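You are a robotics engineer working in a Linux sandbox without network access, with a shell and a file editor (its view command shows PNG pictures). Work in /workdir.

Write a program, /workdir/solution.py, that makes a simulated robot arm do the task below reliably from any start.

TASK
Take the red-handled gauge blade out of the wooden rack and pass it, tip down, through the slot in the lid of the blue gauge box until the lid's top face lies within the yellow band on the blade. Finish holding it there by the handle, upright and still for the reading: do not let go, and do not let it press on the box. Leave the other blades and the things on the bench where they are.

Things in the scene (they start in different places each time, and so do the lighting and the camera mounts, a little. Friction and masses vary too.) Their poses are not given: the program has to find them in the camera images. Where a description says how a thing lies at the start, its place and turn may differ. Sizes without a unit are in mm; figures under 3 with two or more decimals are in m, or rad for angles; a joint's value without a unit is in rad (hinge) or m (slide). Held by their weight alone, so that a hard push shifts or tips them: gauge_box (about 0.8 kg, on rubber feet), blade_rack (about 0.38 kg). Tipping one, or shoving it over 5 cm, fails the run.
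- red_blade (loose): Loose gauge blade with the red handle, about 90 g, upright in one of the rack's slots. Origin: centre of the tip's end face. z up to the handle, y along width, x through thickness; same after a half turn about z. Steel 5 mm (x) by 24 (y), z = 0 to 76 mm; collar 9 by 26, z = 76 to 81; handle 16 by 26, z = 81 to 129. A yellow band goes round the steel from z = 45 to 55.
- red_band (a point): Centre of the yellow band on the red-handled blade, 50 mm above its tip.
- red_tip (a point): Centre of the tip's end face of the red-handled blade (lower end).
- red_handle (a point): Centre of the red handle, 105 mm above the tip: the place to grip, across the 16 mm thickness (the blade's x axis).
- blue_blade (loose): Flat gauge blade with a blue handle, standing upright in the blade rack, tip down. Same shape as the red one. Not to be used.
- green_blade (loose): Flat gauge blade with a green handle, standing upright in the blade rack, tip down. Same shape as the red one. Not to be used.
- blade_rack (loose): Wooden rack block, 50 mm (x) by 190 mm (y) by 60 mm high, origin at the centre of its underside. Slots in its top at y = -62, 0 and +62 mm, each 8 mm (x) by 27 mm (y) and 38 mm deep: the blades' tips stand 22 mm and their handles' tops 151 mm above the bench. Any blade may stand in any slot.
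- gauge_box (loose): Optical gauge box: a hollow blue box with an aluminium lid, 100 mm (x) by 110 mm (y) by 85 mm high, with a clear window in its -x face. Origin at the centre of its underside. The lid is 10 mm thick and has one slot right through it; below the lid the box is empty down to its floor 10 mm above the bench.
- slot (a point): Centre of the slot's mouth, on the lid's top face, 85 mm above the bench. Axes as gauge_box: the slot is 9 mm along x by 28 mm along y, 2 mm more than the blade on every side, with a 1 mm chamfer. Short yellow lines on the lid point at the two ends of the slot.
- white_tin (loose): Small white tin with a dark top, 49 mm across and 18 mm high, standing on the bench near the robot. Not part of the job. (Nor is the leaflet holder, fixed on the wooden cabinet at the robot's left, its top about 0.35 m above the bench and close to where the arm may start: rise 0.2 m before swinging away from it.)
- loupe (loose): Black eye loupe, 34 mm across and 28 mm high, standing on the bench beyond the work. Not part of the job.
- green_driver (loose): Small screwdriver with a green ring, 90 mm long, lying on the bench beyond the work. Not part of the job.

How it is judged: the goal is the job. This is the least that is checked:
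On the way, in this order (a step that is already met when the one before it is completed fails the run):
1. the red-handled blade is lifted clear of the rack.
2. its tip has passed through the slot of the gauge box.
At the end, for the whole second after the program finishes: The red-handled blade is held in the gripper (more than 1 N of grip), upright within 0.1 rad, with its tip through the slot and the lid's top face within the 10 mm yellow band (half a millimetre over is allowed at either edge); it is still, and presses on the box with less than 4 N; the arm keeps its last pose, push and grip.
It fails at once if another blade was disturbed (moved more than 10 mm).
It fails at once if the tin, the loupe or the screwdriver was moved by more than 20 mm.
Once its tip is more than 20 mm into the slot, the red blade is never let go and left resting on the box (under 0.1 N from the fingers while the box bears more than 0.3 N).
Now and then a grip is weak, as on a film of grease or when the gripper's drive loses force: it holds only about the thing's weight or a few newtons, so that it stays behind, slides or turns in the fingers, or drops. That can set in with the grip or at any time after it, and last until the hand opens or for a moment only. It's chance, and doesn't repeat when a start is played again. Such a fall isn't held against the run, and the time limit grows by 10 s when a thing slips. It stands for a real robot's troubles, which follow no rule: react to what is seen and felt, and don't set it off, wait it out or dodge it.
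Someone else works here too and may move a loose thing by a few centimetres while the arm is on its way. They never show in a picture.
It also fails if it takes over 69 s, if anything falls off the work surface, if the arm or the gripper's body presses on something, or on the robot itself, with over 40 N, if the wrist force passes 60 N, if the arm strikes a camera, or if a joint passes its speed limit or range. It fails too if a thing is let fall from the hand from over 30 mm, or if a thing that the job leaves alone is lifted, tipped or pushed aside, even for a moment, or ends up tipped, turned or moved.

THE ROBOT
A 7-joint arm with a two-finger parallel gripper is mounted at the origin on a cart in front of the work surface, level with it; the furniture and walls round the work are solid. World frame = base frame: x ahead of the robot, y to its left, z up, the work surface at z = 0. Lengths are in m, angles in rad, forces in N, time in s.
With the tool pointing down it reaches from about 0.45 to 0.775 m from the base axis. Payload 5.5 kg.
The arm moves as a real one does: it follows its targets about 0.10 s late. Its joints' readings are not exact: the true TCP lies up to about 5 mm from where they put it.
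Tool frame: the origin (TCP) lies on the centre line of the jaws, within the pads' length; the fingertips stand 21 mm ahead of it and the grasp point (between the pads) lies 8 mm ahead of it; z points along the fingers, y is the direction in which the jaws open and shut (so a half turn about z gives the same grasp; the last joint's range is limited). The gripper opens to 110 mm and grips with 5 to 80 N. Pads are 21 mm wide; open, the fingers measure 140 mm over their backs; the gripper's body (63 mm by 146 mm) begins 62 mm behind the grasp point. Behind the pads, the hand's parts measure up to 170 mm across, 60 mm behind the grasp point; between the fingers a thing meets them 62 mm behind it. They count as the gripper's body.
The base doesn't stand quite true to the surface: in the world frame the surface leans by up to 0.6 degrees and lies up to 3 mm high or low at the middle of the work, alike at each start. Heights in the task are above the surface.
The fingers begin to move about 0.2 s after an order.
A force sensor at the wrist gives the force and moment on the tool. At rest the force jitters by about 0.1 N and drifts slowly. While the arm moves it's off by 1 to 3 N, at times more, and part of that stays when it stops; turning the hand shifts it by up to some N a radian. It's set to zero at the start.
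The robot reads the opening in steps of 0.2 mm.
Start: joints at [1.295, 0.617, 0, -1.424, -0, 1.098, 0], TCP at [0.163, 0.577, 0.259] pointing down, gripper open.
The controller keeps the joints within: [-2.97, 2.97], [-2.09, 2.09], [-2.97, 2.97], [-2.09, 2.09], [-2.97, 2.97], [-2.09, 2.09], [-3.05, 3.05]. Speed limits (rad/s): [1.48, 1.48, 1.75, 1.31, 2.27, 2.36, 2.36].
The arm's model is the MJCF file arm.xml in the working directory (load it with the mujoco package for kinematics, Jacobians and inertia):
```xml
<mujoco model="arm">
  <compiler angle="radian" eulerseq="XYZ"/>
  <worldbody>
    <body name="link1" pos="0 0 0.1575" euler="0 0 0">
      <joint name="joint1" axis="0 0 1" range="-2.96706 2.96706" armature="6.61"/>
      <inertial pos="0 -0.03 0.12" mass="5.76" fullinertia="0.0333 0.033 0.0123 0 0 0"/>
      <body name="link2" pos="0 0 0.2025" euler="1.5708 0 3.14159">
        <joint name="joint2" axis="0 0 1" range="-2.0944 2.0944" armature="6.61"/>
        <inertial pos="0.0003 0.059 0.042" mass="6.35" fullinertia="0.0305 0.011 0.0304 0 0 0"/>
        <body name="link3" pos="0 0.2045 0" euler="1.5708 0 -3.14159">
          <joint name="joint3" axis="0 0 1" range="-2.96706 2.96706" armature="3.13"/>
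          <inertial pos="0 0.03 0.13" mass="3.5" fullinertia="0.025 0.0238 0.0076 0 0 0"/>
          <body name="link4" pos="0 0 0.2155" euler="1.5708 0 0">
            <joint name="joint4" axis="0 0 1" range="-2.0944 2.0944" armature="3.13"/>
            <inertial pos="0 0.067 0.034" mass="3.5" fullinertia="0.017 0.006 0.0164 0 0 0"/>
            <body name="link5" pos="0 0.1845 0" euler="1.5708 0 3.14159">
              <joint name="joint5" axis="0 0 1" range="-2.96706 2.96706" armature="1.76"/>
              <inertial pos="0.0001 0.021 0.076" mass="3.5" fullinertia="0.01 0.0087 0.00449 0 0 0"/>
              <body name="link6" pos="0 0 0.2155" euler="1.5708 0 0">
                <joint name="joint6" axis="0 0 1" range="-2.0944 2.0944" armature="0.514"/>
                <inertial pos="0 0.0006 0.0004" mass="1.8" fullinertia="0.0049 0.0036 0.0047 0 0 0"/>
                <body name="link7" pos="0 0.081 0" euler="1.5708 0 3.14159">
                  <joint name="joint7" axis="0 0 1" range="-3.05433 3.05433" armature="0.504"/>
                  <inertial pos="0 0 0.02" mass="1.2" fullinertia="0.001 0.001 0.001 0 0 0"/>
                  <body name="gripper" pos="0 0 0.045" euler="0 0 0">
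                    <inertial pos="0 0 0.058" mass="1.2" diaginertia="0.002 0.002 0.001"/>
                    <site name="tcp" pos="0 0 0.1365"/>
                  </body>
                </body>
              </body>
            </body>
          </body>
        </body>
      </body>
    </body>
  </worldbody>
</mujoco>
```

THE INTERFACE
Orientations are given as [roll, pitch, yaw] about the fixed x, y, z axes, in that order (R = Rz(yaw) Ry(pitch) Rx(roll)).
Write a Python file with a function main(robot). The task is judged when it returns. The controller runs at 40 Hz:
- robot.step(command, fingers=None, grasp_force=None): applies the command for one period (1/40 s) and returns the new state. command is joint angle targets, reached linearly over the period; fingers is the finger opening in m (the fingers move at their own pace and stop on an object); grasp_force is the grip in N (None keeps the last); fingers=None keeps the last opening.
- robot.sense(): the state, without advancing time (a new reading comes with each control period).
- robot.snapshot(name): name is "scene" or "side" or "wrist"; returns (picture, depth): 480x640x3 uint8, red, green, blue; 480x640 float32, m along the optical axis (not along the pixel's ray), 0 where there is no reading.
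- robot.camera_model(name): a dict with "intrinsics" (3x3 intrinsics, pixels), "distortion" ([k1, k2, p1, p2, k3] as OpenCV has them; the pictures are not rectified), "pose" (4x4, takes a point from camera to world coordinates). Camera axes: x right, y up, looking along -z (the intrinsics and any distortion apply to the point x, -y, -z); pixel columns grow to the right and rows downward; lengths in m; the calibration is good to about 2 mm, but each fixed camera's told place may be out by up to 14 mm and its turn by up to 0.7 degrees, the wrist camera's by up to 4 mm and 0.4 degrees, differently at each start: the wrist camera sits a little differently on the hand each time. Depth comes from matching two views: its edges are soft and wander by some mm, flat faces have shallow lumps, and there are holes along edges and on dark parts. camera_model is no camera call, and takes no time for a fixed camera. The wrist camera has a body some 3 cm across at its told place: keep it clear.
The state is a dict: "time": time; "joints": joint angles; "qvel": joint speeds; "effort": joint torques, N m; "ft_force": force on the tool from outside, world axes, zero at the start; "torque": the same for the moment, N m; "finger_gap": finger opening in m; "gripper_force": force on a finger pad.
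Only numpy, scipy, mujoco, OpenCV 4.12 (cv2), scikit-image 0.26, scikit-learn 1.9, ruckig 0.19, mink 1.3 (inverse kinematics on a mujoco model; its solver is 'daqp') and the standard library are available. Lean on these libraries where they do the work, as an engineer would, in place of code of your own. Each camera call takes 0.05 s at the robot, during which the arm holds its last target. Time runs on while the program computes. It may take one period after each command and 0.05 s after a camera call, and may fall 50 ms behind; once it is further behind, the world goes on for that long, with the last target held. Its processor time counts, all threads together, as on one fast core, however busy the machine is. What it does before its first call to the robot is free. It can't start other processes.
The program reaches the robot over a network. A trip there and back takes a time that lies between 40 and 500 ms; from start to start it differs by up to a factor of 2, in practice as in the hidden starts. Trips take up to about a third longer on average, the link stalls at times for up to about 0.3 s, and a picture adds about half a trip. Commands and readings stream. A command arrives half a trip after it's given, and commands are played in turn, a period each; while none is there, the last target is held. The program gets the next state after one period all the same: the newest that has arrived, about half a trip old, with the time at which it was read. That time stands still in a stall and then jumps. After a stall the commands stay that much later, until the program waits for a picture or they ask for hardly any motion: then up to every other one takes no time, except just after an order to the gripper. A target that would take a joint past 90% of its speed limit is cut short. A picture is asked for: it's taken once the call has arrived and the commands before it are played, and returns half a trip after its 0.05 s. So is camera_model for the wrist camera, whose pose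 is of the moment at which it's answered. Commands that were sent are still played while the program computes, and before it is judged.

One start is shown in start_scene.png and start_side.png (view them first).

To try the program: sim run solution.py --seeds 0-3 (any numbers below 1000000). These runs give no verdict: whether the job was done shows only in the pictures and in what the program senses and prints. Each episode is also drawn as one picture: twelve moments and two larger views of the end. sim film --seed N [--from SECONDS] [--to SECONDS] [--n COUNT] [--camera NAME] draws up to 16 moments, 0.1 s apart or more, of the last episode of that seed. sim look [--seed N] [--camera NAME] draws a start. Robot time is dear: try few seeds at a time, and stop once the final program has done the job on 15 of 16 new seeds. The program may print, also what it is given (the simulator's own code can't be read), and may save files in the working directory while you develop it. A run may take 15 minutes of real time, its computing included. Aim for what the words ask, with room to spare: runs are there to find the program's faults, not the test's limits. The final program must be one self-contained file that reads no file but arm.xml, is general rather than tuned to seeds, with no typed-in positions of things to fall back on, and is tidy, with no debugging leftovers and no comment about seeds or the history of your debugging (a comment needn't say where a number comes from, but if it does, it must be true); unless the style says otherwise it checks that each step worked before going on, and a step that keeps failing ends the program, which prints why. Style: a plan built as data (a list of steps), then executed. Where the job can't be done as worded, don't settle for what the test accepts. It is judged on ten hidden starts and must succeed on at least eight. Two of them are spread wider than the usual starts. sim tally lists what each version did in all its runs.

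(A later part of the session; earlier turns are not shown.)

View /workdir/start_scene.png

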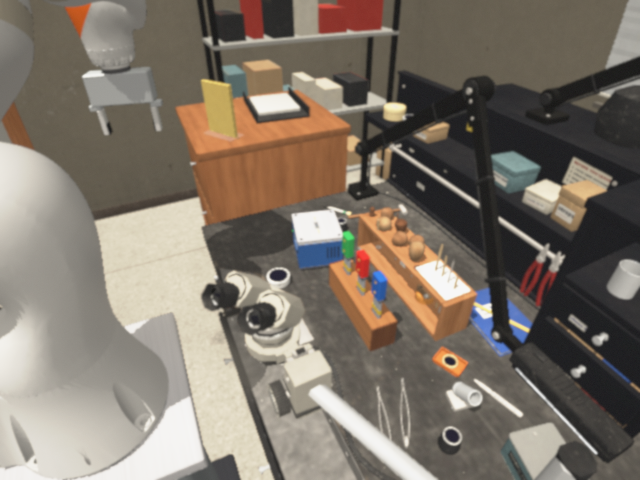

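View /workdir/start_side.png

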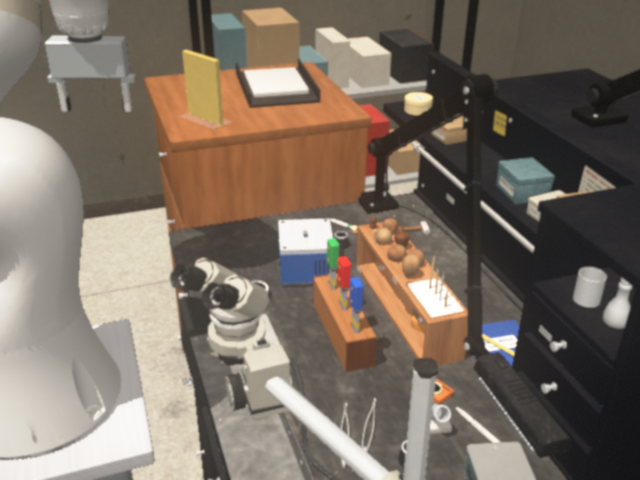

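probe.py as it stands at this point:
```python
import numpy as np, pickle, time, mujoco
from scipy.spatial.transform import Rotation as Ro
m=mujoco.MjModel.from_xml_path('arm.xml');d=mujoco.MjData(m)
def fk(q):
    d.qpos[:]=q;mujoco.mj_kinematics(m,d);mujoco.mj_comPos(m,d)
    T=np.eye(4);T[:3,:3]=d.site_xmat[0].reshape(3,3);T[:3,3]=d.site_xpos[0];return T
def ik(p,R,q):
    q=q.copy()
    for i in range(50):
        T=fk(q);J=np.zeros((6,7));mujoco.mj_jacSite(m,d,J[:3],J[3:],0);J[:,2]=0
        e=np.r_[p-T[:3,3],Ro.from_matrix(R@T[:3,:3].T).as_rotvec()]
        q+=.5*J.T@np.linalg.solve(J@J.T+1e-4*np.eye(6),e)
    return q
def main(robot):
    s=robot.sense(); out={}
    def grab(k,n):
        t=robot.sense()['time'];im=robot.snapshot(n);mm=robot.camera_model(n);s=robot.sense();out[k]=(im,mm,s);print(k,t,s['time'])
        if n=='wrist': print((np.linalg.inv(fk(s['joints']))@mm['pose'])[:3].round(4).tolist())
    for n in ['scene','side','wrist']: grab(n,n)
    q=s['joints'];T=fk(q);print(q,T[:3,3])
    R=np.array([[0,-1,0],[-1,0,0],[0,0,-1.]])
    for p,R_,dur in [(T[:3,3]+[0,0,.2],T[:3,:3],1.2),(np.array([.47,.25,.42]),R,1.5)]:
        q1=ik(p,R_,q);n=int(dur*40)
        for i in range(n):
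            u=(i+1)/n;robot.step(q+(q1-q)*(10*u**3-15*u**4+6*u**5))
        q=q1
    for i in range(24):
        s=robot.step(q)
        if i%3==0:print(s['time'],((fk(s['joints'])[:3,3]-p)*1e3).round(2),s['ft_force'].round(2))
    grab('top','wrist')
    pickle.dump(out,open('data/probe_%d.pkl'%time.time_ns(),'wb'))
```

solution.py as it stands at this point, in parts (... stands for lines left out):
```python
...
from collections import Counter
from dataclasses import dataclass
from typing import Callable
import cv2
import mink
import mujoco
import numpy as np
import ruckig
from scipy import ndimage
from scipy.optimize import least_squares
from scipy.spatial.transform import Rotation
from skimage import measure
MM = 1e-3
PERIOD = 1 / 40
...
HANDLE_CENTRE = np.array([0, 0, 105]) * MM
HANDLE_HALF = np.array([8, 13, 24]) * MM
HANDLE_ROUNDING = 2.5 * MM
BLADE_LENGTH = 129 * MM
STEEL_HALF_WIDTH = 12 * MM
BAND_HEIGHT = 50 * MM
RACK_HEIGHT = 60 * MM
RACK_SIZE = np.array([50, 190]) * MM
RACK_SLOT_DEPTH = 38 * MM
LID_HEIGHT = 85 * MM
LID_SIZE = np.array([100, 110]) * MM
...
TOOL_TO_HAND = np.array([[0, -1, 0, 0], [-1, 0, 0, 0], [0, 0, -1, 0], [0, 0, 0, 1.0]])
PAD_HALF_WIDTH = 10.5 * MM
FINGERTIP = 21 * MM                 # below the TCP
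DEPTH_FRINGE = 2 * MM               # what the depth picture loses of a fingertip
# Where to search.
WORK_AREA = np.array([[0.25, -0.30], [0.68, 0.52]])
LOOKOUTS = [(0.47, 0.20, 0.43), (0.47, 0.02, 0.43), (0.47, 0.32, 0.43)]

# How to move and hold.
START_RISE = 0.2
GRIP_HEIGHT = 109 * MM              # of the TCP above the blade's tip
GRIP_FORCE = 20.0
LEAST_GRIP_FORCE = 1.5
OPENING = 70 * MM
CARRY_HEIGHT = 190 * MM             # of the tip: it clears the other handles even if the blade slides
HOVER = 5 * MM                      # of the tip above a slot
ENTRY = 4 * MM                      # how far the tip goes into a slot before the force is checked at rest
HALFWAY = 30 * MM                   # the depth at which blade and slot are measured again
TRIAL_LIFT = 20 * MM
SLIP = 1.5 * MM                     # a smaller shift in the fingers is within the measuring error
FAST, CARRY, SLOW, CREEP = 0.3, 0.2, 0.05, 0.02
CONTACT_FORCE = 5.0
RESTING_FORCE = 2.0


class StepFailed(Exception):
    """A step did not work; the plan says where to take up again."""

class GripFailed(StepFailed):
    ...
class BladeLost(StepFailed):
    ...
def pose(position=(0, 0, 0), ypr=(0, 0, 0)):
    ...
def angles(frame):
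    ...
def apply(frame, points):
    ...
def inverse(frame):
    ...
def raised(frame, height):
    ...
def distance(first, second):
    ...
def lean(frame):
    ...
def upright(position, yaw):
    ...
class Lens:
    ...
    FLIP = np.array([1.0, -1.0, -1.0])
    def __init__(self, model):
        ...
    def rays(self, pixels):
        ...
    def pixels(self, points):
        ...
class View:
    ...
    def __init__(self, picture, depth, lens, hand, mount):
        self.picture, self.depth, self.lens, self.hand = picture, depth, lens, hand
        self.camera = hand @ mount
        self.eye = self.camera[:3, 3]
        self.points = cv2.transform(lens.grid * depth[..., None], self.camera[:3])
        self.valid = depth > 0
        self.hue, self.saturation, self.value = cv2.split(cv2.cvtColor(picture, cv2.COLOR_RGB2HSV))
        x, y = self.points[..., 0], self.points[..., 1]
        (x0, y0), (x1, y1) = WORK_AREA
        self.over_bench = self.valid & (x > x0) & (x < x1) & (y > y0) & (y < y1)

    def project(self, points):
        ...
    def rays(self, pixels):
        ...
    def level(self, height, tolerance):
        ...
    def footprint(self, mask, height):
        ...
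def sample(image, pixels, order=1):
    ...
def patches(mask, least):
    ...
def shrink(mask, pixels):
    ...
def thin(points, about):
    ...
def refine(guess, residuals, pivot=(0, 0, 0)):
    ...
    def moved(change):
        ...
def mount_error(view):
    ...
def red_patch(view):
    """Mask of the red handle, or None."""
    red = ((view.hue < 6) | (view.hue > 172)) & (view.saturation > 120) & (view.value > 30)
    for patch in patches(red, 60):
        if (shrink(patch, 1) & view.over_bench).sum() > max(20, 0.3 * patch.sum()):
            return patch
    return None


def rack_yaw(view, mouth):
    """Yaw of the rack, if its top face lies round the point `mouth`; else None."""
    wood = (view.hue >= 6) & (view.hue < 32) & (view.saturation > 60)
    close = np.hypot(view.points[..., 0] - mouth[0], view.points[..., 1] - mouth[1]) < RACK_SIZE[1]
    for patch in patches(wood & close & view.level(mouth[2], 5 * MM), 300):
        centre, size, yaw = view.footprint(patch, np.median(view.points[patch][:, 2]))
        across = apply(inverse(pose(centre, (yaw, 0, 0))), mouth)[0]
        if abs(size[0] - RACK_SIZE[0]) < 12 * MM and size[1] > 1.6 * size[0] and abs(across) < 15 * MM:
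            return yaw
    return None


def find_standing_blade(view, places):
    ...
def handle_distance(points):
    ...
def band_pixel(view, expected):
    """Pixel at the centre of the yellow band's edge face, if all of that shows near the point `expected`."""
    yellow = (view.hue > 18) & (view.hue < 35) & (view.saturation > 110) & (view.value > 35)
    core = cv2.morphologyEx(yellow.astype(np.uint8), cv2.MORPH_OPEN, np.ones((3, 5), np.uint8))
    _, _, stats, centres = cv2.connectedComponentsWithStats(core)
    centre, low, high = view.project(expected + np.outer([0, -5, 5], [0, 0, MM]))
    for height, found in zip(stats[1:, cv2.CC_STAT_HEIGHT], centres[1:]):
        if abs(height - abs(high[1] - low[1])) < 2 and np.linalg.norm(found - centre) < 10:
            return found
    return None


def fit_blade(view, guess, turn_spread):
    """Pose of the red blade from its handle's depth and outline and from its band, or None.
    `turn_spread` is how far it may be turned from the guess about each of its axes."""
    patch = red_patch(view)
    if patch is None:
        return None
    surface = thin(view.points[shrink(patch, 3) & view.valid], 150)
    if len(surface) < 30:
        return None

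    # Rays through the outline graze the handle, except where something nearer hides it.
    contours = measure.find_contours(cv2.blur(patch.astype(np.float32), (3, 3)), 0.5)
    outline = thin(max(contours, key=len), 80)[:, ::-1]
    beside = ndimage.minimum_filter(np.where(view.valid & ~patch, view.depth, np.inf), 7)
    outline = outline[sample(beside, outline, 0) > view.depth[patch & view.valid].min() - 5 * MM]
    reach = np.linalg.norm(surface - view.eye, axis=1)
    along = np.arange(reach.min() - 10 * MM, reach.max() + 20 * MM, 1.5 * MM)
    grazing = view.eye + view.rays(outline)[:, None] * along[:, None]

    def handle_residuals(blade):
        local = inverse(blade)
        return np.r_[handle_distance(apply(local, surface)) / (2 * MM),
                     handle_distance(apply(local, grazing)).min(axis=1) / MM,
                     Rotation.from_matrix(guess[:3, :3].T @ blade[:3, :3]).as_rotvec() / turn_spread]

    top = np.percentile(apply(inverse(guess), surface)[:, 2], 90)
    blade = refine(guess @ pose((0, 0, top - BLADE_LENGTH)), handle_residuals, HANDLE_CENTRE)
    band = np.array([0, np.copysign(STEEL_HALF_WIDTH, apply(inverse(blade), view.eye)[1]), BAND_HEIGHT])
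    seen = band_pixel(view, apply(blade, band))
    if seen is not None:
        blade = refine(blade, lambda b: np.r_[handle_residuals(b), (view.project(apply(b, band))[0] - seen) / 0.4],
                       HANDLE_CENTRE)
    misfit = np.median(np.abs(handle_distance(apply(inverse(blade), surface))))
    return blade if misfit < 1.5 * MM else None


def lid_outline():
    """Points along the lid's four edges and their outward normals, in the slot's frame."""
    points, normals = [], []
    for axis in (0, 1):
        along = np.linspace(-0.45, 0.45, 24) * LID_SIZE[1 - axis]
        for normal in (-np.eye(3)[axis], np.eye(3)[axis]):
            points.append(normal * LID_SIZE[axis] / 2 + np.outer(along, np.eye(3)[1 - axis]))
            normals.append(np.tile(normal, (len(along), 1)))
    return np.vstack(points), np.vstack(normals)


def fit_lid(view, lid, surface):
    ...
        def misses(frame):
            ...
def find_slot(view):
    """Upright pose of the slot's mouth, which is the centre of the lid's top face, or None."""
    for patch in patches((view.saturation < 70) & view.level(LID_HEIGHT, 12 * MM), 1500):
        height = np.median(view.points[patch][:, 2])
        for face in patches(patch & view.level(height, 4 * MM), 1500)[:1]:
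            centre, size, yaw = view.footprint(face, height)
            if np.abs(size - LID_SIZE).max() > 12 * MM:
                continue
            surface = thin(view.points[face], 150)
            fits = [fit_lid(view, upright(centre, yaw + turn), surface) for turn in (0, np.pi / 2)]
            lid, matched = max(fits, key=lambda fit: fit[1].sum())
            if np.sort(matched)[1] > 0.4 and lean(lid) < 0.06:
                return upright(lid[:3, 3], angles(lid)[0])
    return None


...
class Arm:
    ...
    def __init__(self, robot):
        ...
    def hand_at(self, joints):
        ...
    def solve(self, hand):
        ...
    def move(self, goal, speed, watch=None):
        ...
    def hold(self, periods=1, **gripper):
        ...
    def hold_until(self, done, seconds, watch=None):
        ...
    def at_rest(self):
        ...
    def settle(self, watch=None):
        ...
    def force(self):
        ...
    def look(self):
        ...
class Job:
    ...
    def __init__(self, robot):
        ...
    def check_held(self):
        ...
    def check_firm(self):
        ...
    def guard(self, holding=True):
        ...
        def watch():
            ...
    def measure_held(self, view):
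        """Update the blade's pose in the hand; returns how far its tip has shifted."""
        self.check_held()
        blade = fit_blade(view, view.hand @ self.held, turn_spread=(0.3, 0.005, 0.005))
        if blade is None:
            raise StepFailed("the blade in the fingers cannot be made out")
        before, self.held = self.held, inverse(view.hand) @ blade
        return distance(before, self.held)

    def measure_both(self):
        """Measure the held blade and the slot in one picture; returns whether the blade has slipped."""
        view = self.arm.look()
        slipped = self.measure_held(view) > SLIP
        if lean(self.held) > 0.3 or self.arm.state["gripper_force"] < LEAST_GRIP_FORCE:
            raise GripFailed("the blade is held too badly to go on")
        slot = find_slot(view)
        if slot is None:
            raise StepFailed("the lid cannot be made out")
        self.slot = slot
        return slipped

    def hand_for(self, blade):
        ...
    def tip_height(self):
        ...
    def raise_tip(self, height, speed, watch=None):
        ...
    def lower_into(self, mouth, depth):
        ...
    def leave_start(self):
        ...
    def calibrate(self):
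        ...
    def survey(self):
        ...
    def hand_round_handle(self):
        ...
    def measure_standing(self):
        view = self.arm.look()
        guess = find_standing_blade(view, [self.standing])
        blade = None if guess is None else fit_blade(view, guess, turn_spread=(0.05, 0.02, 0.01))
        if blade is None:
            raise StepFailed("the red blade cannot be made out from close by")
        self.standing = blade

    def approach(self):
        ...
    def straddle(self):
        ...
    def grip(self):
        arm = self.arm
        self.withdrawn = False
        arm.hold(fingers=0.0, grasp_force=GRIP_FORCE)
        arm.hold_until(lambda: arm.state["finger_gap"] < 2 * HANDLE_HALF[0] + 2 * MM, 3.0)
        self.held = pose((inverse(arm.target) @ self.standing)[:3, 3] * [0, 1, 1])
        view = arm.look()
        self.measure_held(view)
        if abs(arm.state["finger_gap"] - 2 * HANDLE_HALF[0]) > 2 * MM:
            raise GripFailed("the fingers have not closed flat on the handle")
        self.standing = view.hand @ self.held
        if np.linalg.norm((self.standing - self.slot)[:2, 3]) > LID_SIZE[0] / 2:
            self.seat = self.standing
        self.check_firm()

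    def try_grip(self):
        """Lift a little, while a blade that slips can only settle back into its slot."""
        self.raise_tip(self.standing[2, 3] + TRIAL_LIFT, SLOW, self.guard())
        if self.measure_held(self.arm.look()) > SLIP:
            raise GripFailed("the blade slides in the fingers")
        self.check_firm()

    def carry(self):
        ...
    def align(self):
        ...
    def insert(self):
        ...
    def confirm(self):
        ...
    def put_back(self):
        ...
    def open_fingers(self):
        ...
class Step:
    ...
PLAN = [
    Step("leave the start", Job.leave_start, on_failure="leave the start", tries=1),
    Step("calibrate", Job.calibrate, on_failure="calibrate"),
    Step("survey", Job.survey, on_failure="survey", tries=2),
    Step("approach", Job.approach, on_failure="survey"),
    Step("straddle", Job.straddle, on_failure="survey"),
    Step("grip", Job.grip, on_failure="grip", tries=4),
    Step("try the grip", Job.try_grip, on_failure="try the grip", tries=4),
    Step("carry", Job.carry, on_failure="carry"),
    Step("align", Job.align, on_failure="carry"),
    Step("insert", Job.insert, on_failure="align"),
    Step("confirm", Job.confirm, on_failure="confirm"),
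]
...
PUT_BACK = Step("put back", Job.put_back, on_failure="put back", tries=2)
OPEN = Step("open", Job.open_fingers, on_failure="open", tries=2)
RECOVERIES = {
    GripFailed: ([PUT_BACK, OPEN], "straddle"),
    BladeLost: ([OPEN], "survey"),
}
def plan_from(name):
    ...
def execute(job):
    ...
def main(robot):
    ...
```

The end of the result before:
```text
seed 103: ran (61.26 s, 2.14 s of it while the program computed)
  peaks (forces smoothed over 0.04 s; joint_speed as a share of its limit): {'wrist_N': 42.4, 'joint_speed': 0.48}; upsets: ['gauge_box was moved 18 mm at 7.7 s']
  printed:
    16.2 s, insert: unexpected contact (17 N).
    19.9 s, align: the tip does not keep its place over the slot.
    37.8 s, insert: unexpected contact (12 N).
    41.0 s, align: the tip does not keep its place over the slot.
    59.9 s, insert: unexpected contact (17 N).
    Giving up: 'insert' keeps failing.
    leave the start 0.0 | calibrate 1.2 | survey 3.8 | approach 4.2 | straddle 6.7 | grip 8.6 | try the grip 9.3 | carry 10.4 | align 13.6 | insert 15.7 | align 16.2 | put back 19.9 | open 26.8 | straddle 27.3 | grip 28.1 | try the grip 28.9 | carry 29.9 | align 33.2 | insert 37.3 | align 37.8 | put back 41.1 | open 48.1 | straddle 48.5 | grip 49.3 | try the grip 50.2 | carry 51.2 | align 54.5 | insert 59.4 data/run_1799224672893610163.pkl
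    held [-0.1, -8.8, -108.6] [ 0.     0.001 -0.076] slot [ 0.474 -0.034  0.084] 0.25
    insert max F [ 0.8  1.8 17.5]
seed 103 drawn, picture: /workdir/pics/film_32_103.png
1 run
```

```bash
cd /workdir; cat > c.py <<'E'
import pickle,glob,cv2,sys,numpy as np
import solution
from solution import *
from probe import fk
np.set_printoptions(linewidth=200,precision=2,suppress=True)
def f(T): return 'None' if T is None else '%s %s'%(T[:3,3]*1e3,angles(T)*1e3)
bp=solution.band_pixel
def spy(v,e):
    r=bp(v,e);print('   band',r,v.project(e));return r
solution.band_pixel=spy
fl=solution.fit_lid
def spy2(*a):
    r=fl(*a);print('   lid',f(a[1]),f(r[0]),r[1]);return r
solution.fit_lid=spy2
o=pickle.load(open(sys.argv[1],'rb'));L=Lens(o['cam']);crops=[];print(o['mount'])
for n,rgb,d,s in [s for s in o['shots'] if s[0] in('carry','align','insert','confirm')][:4]:
    H=fk(s['joints'])@TOOL_TO_HAND;v=View(rgb,d,L,H,o['mount']);b=fit_blade(v,H@pose([0,0,-.109]),(.3,.005,.005));l=find_slot(v);print(n,f(inverse(H)@b),'|',f(l))
    k=4;im=cv2.resize(rgb[160:430,220:420,::-1],None,fx=k,fy=k,interpolation=cv2.INTER_NEAREST)
    def dr(P,c):
        for u in v.project(P):cv2.circle(im,tuple(((u-[220,160]+.5)*k).astype(int)),2,c,-1)
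    dr(apply(b,np.array([[sx*2.5,12,z] for sx in(-1,1) for z in(0,45,55,76)])*1e-3),(255,0,255))
    if l is not None: dr(apply(l,np.r_[lid_outline()[0],np.array([[sx*5.5,sy*15,0] for sx in(-1,1) for sy in(-1,1)])*1e-3]),(0,255,0))
    crops.append(im)
cv2.imwrite('m.png',np.hstack(crops[:3]))
E
python c.py data/run_1799224672893610163.pkl
```

View /workdir/m.png

```text
[[ 1.   -0.    0.    0.  ]
 [ 0.    0.95  0.32  0.08]
 [-0.   -0.32  0.95  0.12]
 [ 0.    0.    0.    1.  ]]
   band None [[316.78 269.32]]
   lid [473.56 -34.82  83.72] [251.89   0.     0.  ] [473.95 -35.13  84.08] [250.84   1.21   1.45] [1.   1.   0.92 1.  ]
   lid [473.56 -34.82  83.72] [-1318.91     0.       0.  ] [477.28 -29.17  83.74] [-1320.21    -1.79    -4.17] [1.   0.17 1.   0.  ]
carry [  -0.08   -6.34 -108.84] [ -0.03   0.54 -56.37] | [473.95 -35.13  84.08] [250.84   0.     0.  ]
   band None [[317.03 269.02]]
   lid [473.82 -33.96  83.53] [252.13   0.     0.  ] [474.24 -34.48  83.63] [251.86   0.95   2.48] [1.   1.   0.04 1.  ]
   lid [473.82 -33.96  83.53] [-1318.67     0.       0.  ] [468.25 -30.94  83.3 ] [-1318.56     6.91    -2.07] [0.96 0.08 0.04 1.  ]
align [   0.15   -5.9  -108.82] [  0.16  -1.32 -51.61] | [474.24 -34.48  83.63] [251.86   0.     0.  ]
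   band None [[316.95 267.07]]
   lid [473.68 -33.89  83.56] [246.39   0.     0.  ] [474.27 -34.81  83.58] [252.43   2.29   3.01] [1.   1.   0.04 1.  ]
   lid [473.68 -33.89  83.56] [-1324.4     0.      0. ] [468.14 -31.16  84.14] [-1318.12     2.23    -9.34] [0.96 0.04 0.   1.  ]
align [   0.07   -3.58 -108.64] [ -0.08  -0.42 -30.94] | [474.27 -34.81  83.58] [252.43   0.     0.  ]
   band None [[316.87 262.19]]
   lid [474.   -34.16  83.56] [253.82   0.     0.  ] [474.36 -34.9   83.55] [252.79   4.41   4.84] [1.   1.   0.08 1.  ]
   lid [474.   -34.16  83.56] [-1316.98     0.       0.  ] [468.32 -31.28  83.46] [-1318.21     4.71    -3.22] [0.96 0.   0.   0.96]
align [   0.03    1.46 -108.73] [-0.02 -0.03 11.68] | [474.36 -34.9   83.55] [252.79   0.     0.  ]
```

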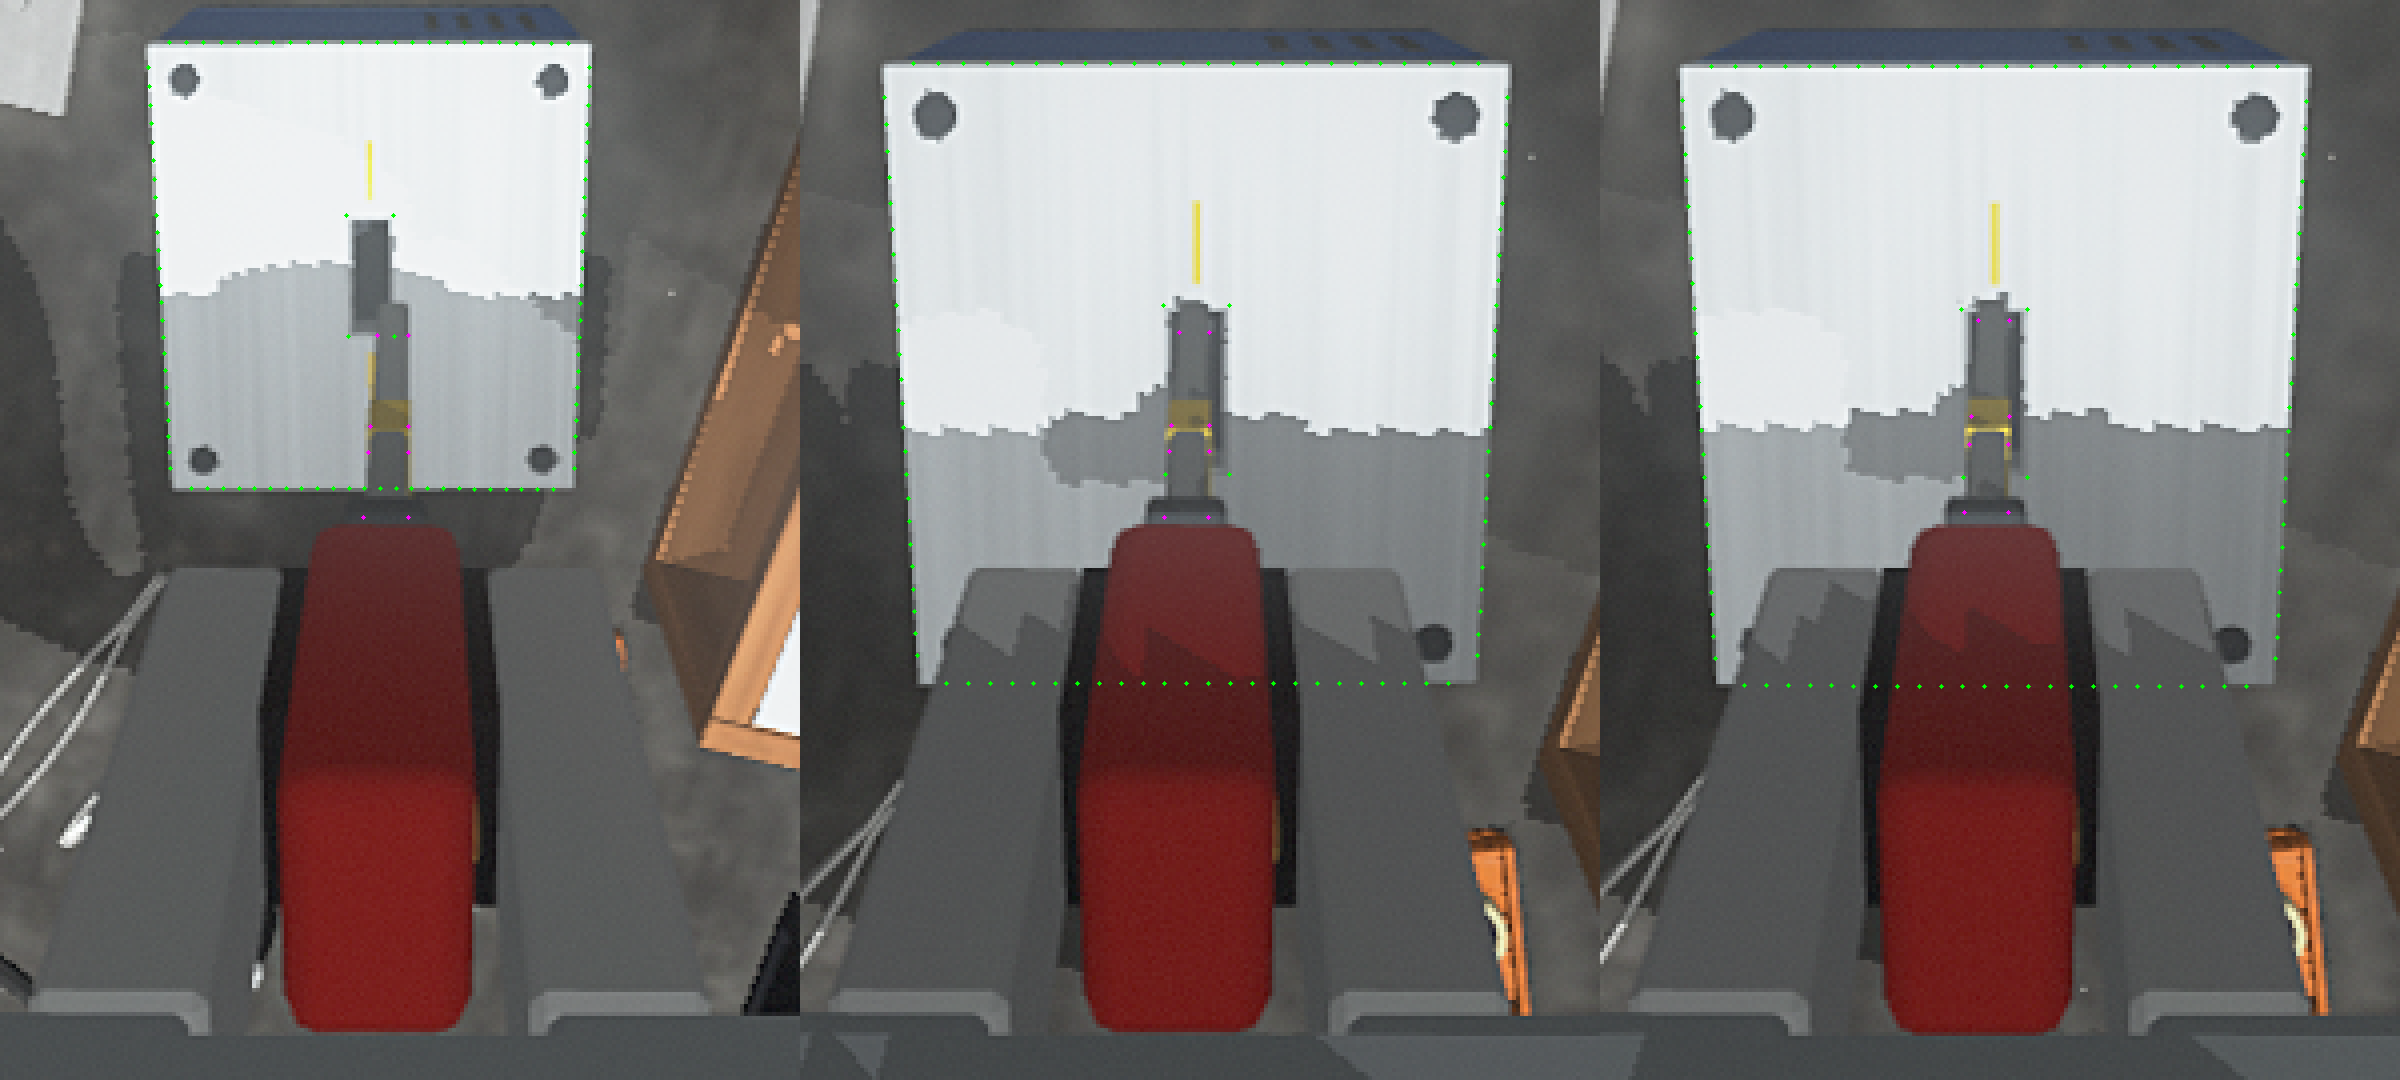

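```bash
cd /workdir; cat > d.py <<'E'
import pickle,glob,cv2,numpy as np
np.set_printoptions(linewidth=250)
ims=[]
for p in sorted(glob.glob('data/run_*')):
    o=pickle.load(open(p,'rb'))
    for st in ('grip','align'):
      for n,rgb,d,s in [s for s in o['shots'] if s[0]==st][:1]:
        h=cv2.cvtColor(rgb,cv2.COLOR_RGB2HSV)[...,0];c=np.ptp(rgb,axis=2)
        if p[-10:-4] in('610163','676560'):
            print(p,st);print(h[250:320:3,316]);print(c[250:320:3,316]);print(h[330,280:345:3]);print(c[330,280:345:3])
        red=((h<6)|(h>172));y=(h>18)&(h<35)
        im=np.zeros_like(rgb);im[...,2]=red*np.clip(c*5.,0,255);im[...,1]=y*np.clip(c*5.,0,255)
        ims.append(np.vstack([rgb[230:420,275:355,::-1],im[230:420,275:355]]))
n=(len(ims)+2)//3;ims+=[ims[0]*0]*(3*n-len(ims))
cv2.imwrite('m.png',cv2.resize(np.vstack([np.hstack(ims[i*n:i*n+n]) for i in range(3)]),None,fx=1.6,fy=1.6))
E
python d.py
```

View /workdir/m.png

```text
data/run_1799224559765676560.pkl grip
[118 139 150  20  19 131 157 157 163 162 164 175 171   1   1   1   1   1   1   1   1   1   2   1]
[16 11 10 60 55 22 13 13 14 10 11 17 10 77 78 77 79 81 83 85 86 85 85 86]
[170   2   5   1   1   2   1   1   1   0   1   1   1   1   1   1   1   1   3   4   4   0]
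[ 3 13 13 61 82 86 84 85 85 85 85 87 86 85 86 85 84 83 34 14 14  2]
data/run_1799224672893610163.pkl grip
[ 15  75  45  39  25  25 105  35  36  40  36  50  24 100   4   4   3   3   3   3   1   1   2   1]
[125   8   8  10  96  93  10   6   5   6   5   3   5   3  88  82  82  80  83  81  80  82  80  81]
[100 105   0   8 176   2   1   1   0   1   1   1   1   1   1   1   1   1   1   1   9   5]
[ 3  2  1  8  8 79 83 83 80 83 84 81 82 84 85 84 83 84 82 33  7  6]
data/run_1799224672893610163.pkl align
[ 90  98  98 100  23  22 109 102  84 102 105 108 102  99 179   0 179 179   0 179   1 179   1   0]
[ 4  4  4  3 50 52 14  5  5  5  4  5  5 10 52 49 51 52 53 56 59 61 58 62]
[ 90 150   0 165 135 179 179   2   1   1   1 179   0 179 179   1   0   1   0 176 150 170]
[ 1  1  1  2  2 50 46 51 49 51 51 48 48 47 49 49 46 47 49 16  2  3]
```

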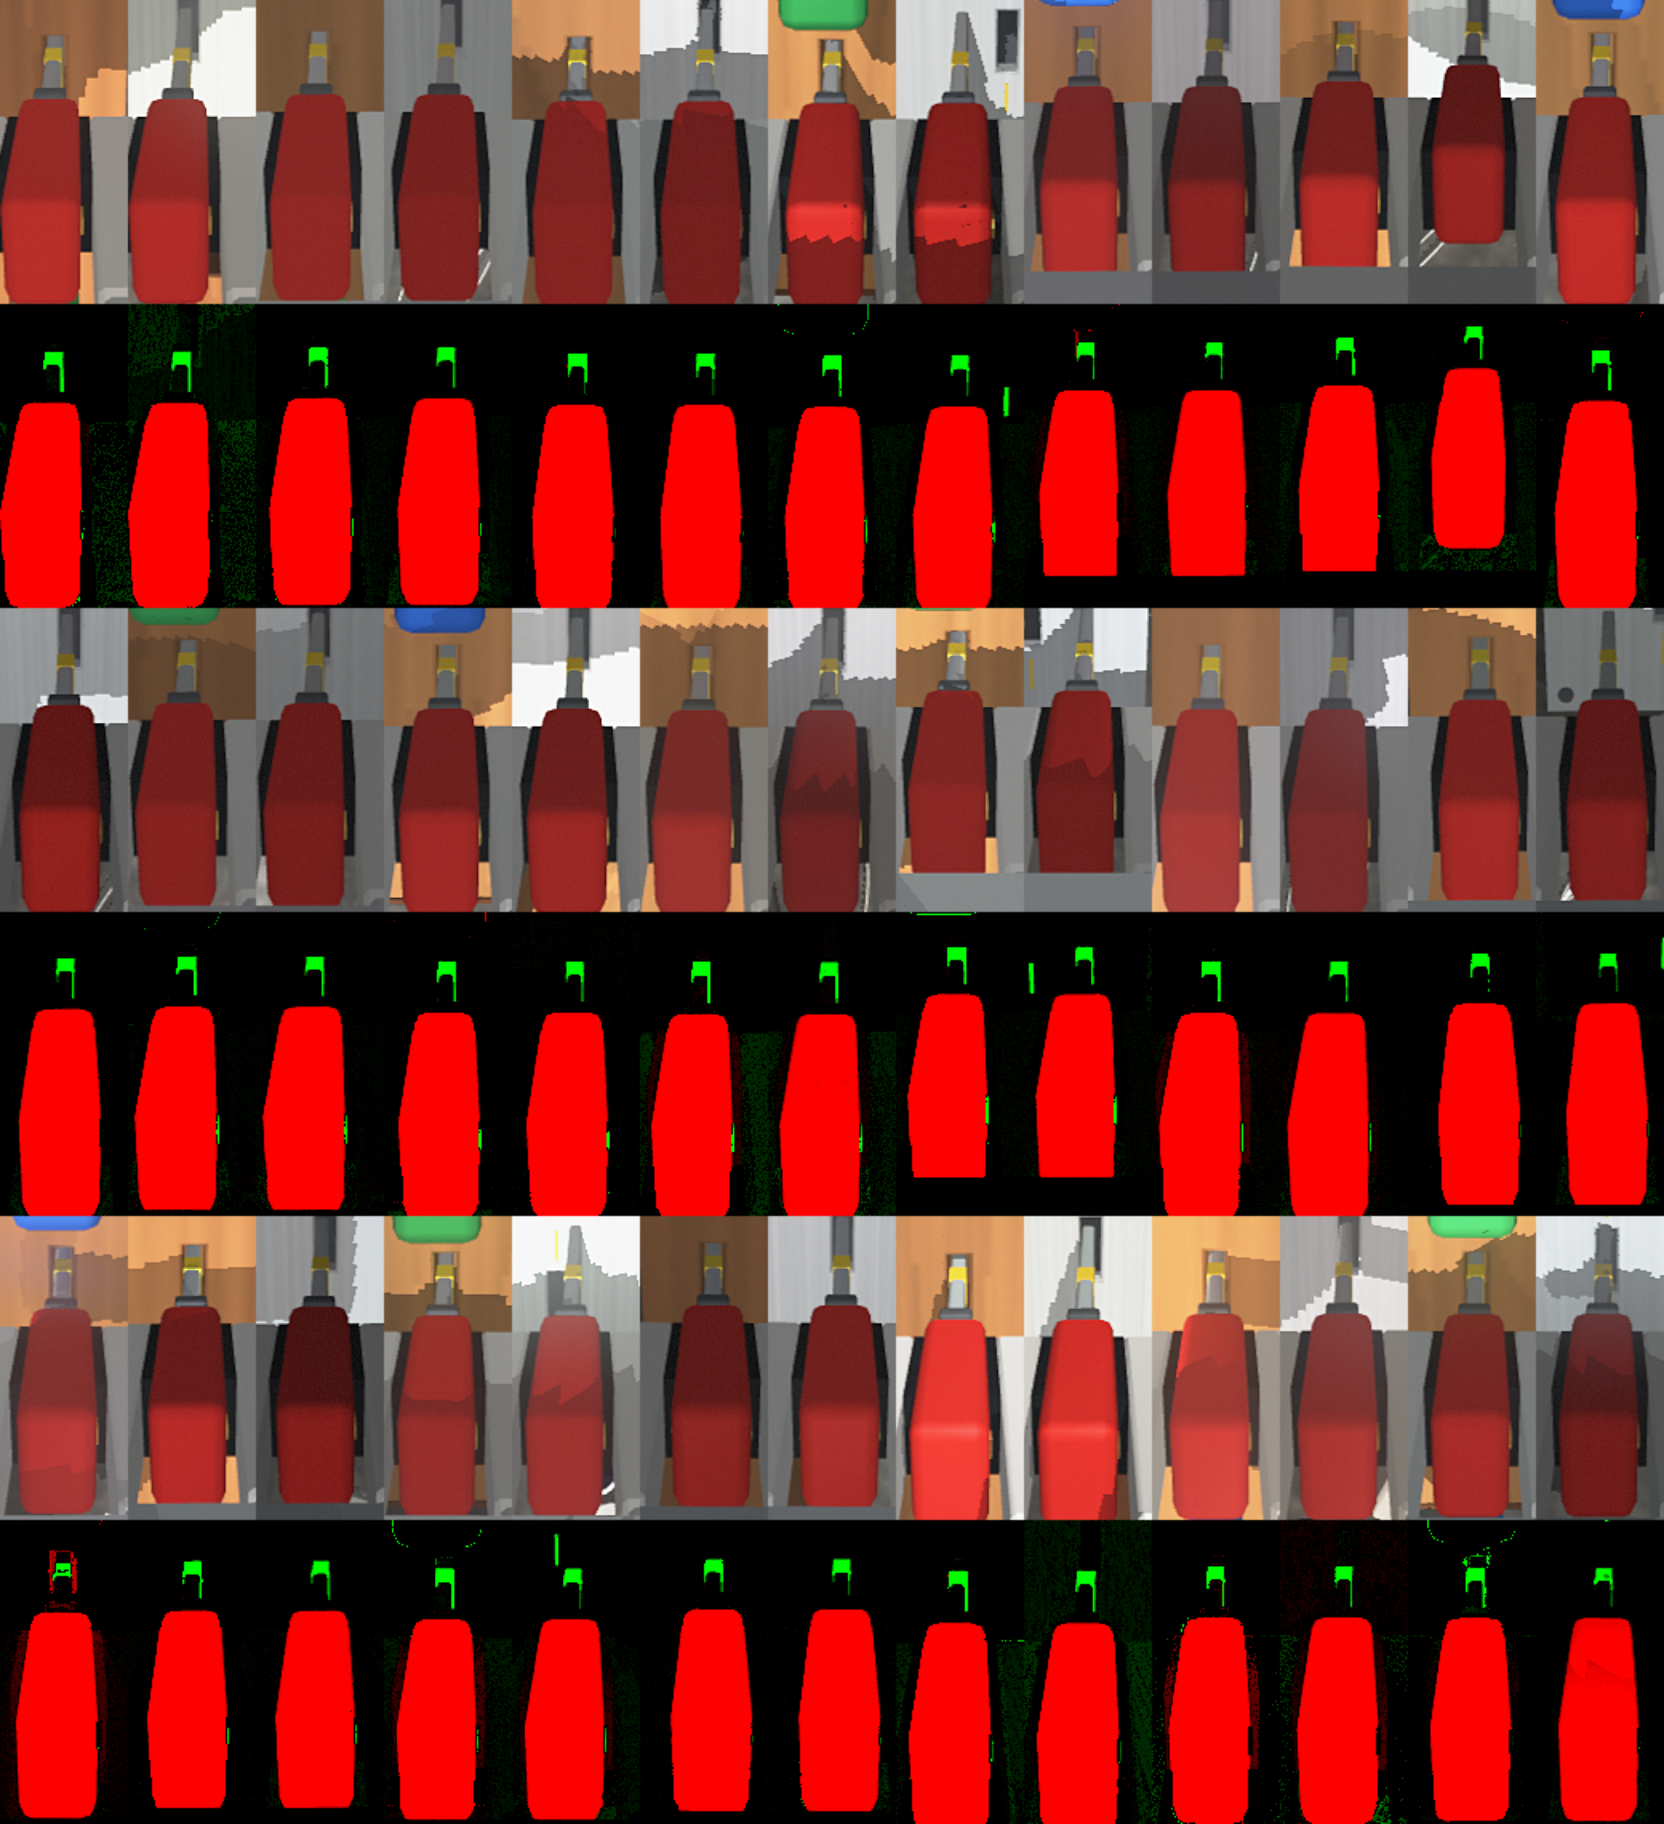

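```bash
cd /workdir; python - <<'E'
s=open('solution.py').read()
def rep(a,b):
    global s
    assert s.count(a)==1,a
    s=s.replace(a,b)
rep('''        self.hue, self.saturation, self.value = cv2.split(cv2.cvtColor(picture, cv2.COLOR_RGB2HSV))
''','''        # Colours are told by hue and chroma, which glare leaves nearly as they are.
        self.hue = cv2.cvtColor(picture, cv2.COLOR_RGB2HSV)[..., 0]
        red, green, blue = cv2.split(picture)
        self.chroma = cv2.max(cv2.max(red, green), blue) - cv2.min(cv2.min(red, green), blue)
''')
rep('''    red = ((view.hue < 6) | (view.hue > 172)) & (view.saturation > 120) & (view.value > 30)
''','''    red = ((view.hue < 7) | (view.hue > 170)) & (view.chroma > 22)
''')
rep('''0.3 * patch.sum()):
            return patch
''','''0.3 * patch.sum()):
            return patch & (view.chroma > 0.45 * np.percentile(view.chroma[patch], 25))
''')
rep('(view.hue >= 6) & (view.hue < 32) & (view.saturation > 60)','(view.hue >= 7) & (view.hue < 32) & (view.chroma > 22)')
rep('(view.saturation < 70)','(view.chroma < 45)')
rep('(view.hue > 18) & (view.hue < 35) & (view.saturation > 110) & (view.value > 35)','(view.hue > 17) & (view.hue < 36) & (view.chroma > 28)')
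rep('''    centre, low, high = view.project(expected + np.outer([0, -5, 5], [0, 0, MM]))
    for height, found in zip(stats[1:, cv2.CC_STAT_HEIGHT], centres[1:]):
        if abs(height - abs(high[1] - low[1])) < 2 and np.linalg.norm(found - centre) < 10:
            return found
''','''    centre, low, high = view.project(expected + np.outer([0, -5, 5], [0, 0, MM]))
    for (_, _, width, height, _), found in zip(stats[1:], centres[1:]):
        if abs(height - abs(high[1] - low[1])) < 2 and width < 16 and np.linalg.norm(found - centre) < 10:
            return found
''')
rep('''    """Pose of the red blade from its handle's depth and outline and from its band, or None.
    `turn_spread` is how far it may be turned from the guess about each of its axes."""
    patch = red_patch(view)
    if patch is None:
        return None
''','''    """Pose of the red blade from its handle's depth and outline and from its band (None if it does
    not fit), and whether the band showed. `turn_spread` is how far it may be turned from the guess
    about each of its axes."""
    patch = red_patch(view)
    if patch is None:
        return None, False
''')
rep('''    if len(surface) < 30:
        return None
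''','''    if len(surface) < 30:
        return None, False
''')
rep('return blade if misfit < 1.5 * MM else None','return (blade if misfit < 1.5 * MM else None), seen is not None')
rep('''        """Update the blade's pose in the hand; returns how far its tip has shifted."""''','''        """Update the blade's pose in the hand; returns whether it has slid or turned there."""''')
rep('blade = fit_blade(view, view.hand @ self.held','blade, band_seen = fit_blade(view, view.hand @ self.held')
rep('''        before, self.held = self.held, inverse(view.hand) @ blade
        return distance(before, self.held)
''','''        held = inverse(view.hand) @ blade
        change = inverse(self.held) @ held
        slipped = np.linalg.norm(apply(change, HANDLE_CENTRE) - HANDLE_CENTRE) > SLIDE or lean(change) > TURN
        if slipped or band_seen:    # the handle alone places the tip less well than an earlier view with the band
            self.held = held
        return slipped
''')
rep('slipped = self.measure_held(view) > SLIP','slipped = self.measure_held(view)')
rep('self.measure_held(self.arm.look()) > SLIP:','self.measure_held(self.arm.look()):')
rep('SLIP = 1.5 * MM                     # a smaller shift in the fingers is within the measuring error','SLIDE, TURN = 1.5 * MM, 0.04        # less than this in the fingers is within the measuring error')
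rep('blade = None if guess is None else fit_blade(view, guess, turn_spread=(0.05, 0.02, 0.01))','blade = None if guess is None else fit_blade(view, guess, turn_spread=(0.05, 0.02, 0.01))[0]')
rep('GRIP_FORCE = 20.0','GRIP_FORCE = 15.0                   # light enough that a blocked blade slides before the wrist is overloaded')
rep('0.05, 0.02\nCONTACT','0.05, 0.012\nCONTACT')
rep('''        self.held = pose((inverse(arm.target) @ self.standing)[:3, 3] * [0, 1, 1])
''','''        loose = inverse(arm.target) @ self.standing
        self.held = pose((0, *loose[1:3, 3]), (0, 0, angles(loose)[2]))     # the pads centre and square it
''')
rep('along = np.linspace(-0.45, 0.45, 24)','along = np.linspace(-0.48, 0.48, 30)')
open('solution.py','w').write(s)
E
cat > e.py <<'E'
import pickle,glob,cv2,sys,numpy as np
from solution import *
from probe import fk
np.set_printoptions(linewidth=200,precision=1,suppress=True)
crops=[]
for p in sys.argv[1:]:
    o=pickle.load(open(p,'rb'));L=Lens(o['cam']);out=[];st=None;first=True
    for n,rgb,d,s in o['shots'][1:12]:
        H=fk(s['joints'])@TOOL_TO_HAND;v=View(rgb,d,L,H,o['mount'])
        if n in('survey','approach','straddle'):
            g=find_standing_blade(v,[]);out.append(n[:2]+('+' if g is not None else '-')+(('L' if find_slot(v) is not None else '') if n=='survey' else ('' if g is None else str(int(fit_blade(v,g,(.05,.02,.01))[1])))))
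        else:
            b,seen=fit_blade(v,H@pose([0,0,-.109]),(.3,.005,.005));h=inverse(H)@b
            l=find_slot(v) if n in('carry','align','insert','confirm') else 0
            out.append('%s%s%s(%.1f %.1f)'%(n[:2],'' if seen else '!',' NOLID' if l is None else '',*(h[:2,3]*1e3)))
            if n=='carry' and first:
                first=False;k=6;u0=v.project(apply(b,[0,.012,0]))[0].astype(int)-[12,10];im=cv2.resize(rgb[u0[1]:u0[1]+50,u0[0]:u0[0]+25,::-1],None,fx=k,fy=k,interpolation=cv2.INTER_CUBIC)
                for u in v.project(apply(b,np.array([[sx*2.5,12,z] for sx in(-1,1) for z in(0,45,55)])*1e-3)):cv2.circle(im,tuple(((u-u0+.5)*k).astype(int)),2,(255,0,255),-1)
                crops.append(im)
    print(p[-10:-4],' '.join(out))
n=(len(crops)+1)//2;crops+=[crops[0]*0]*(2*n-len(crops))
cv2.imwrite('m.png',np.vstack([np.hstack(crops[:n]),np.hstack(crops[n:])]))
E
python e.py data/run_*
```

View /workdir/m.png

```text
573456 su+L ap+1 st+1 gr(-0.2 0.4) tr(-0.1 0.5) ca(-0.0 0.4) al(-0.0 0.4) co(-0.2 -0.1)
507034 su+L ap+1 st+1 gr(-0.1 1.1) tr(-0.1 1.1) ca(-0.1 0.9) al(-0.3 1.3) co(-0.1 0.8)
024147 su+L ap+1 st+1 gr(-0.3 0.5) tr(-0.3 0.5) ca(-0.6 0.6) al(-0.6 0.5) co(-0.3 0.0)
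708641 su+ su-L ap+1 st+1 gr(0.2 -0.1) tr(0.2 -0.0) ca(0.1 0.0) al(0.3 -0.1) al(0.4 0.1) co(0.2 -0.8)
236511 su+L ap+1 st+1 gr(-0.3 0.2) tr(-0.3 0.2) ca(-0.0 0.2) al(-0.0 0.4) in(-0.0 0.4) pu(0.0 0.2) pu(-0.0 0.0) st+1
151801 su+L ap+1 st+1 gr(-0.1 0.4) tr(0.1 0.2) ca(0.3 0.4) al(0.1 0.2) in(-0.0 0.4) co(-0.0 0.4)
372953 su+L ap+1 st+1 gr(-0.1 -0.1) tr(-0.0 0.0) ca(-0.0 -0.1) al(0.1 -0.1) in(-0.3 0.0) co!(0.1 -0.8) co(-0.3 0.0)
627067 su+L ap+1 st+1 gr(0.1 0.3) tr(0.1 0.3) ca(0.0 0.2) al(0.0 0.2) in!(-2.7 -1.0) su-L ap- st-
944980 su+L ap+1 st+1 gr(-0.0 -0.0) tr(-0.0 -0.2) ca(-0.1 -0.0) al(0.1 -0.3) in(-0.0 -0.1) co(-0.0 -0.8)
849001 su+L ap+1 st+1 gr(0.2 0.7) tr(0.2 0.5) ca(0.3 0.6) al(0.3 0.2) in(0.4 0.2) co(0.3 0.1)
497334 su+ su-L ap+1 st+1 gr(0.2 0.5) tr(0.2 0.4) ca(-0.0 0.3) al(-0.0 0.3) al(0.1 0.6) in(0.3 0.4) co(0.3 -0.1)
884205 su+L ap+1 st+1 gr(0.3 0.5) tr(0.3 0.4) ca(0.4 0.5) al(0.2 0.4) in(0.2 0.4) co(0.1 -0.5)
606327 su+L ap+1 st+1 gr(-0.1 0.5) tr(-0.1 0.6) ca(-0.2 0.5) al(-0.2 0.5) al(-0.1 0.4) in(-0.2 0.5) co(-0.2 0.6)
676560 su+L ap+1 st+1 gr!(0.2 -0.3) tr(-0.4 0.4) st+1 gr!(0.2 -0.5) tr(-0.4 0.3) st+0 gr(-0.0 0.3) tr(-0.4 0.3)
286475 su+L ap+1 st+1 gr(-0.2 0.8) tr(-0.2 0.7) ca(-0.2 1.2) al(-0.1 1.2) in(-0.2 1.1) co(-0.2 1.3)
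664169 su+L ap+1 st+1 gr(-0.0 0.6) tr(0.1 0.6) ca(-0.1 0.3) al(-0.1 0.5) al(-0.0 0.1) in(-0.0 0.2) co(-0.2 -0.3)
432045 su+L ap+1 st+1 gr(0.3 0.7) tr(0.3 0.6) ca(0.2 0.5) al(0.2 0.7) in(0.1 0.5) co(0.0 0.4)
158931 su+L ap+1 st+1 gr(0.2 0.6) tr(0.1 0.5) ca(-0.2 0.3) al(0.0 0.6) in(0.1 0.4) co(0.1 -0.6)
657372 su+ su-L ap+1 st+1 gr(-0.3 1.0) tr(-0.3 1.0) ca(-0.1 1.2) al(-0.4 1.0) in(-0.1 1.0) co(-0.4 -0.1)
610163 su+L ap+1 st+1 gr(-0.1 -0.3) tr(0.1 -0.2) ca(0.1 -0.3) al(-0.5 0.2) al(0.1 0.6) al(-0.2 -0.0) al!(0.0 -0.6) al!(0.0 -1.0)
```

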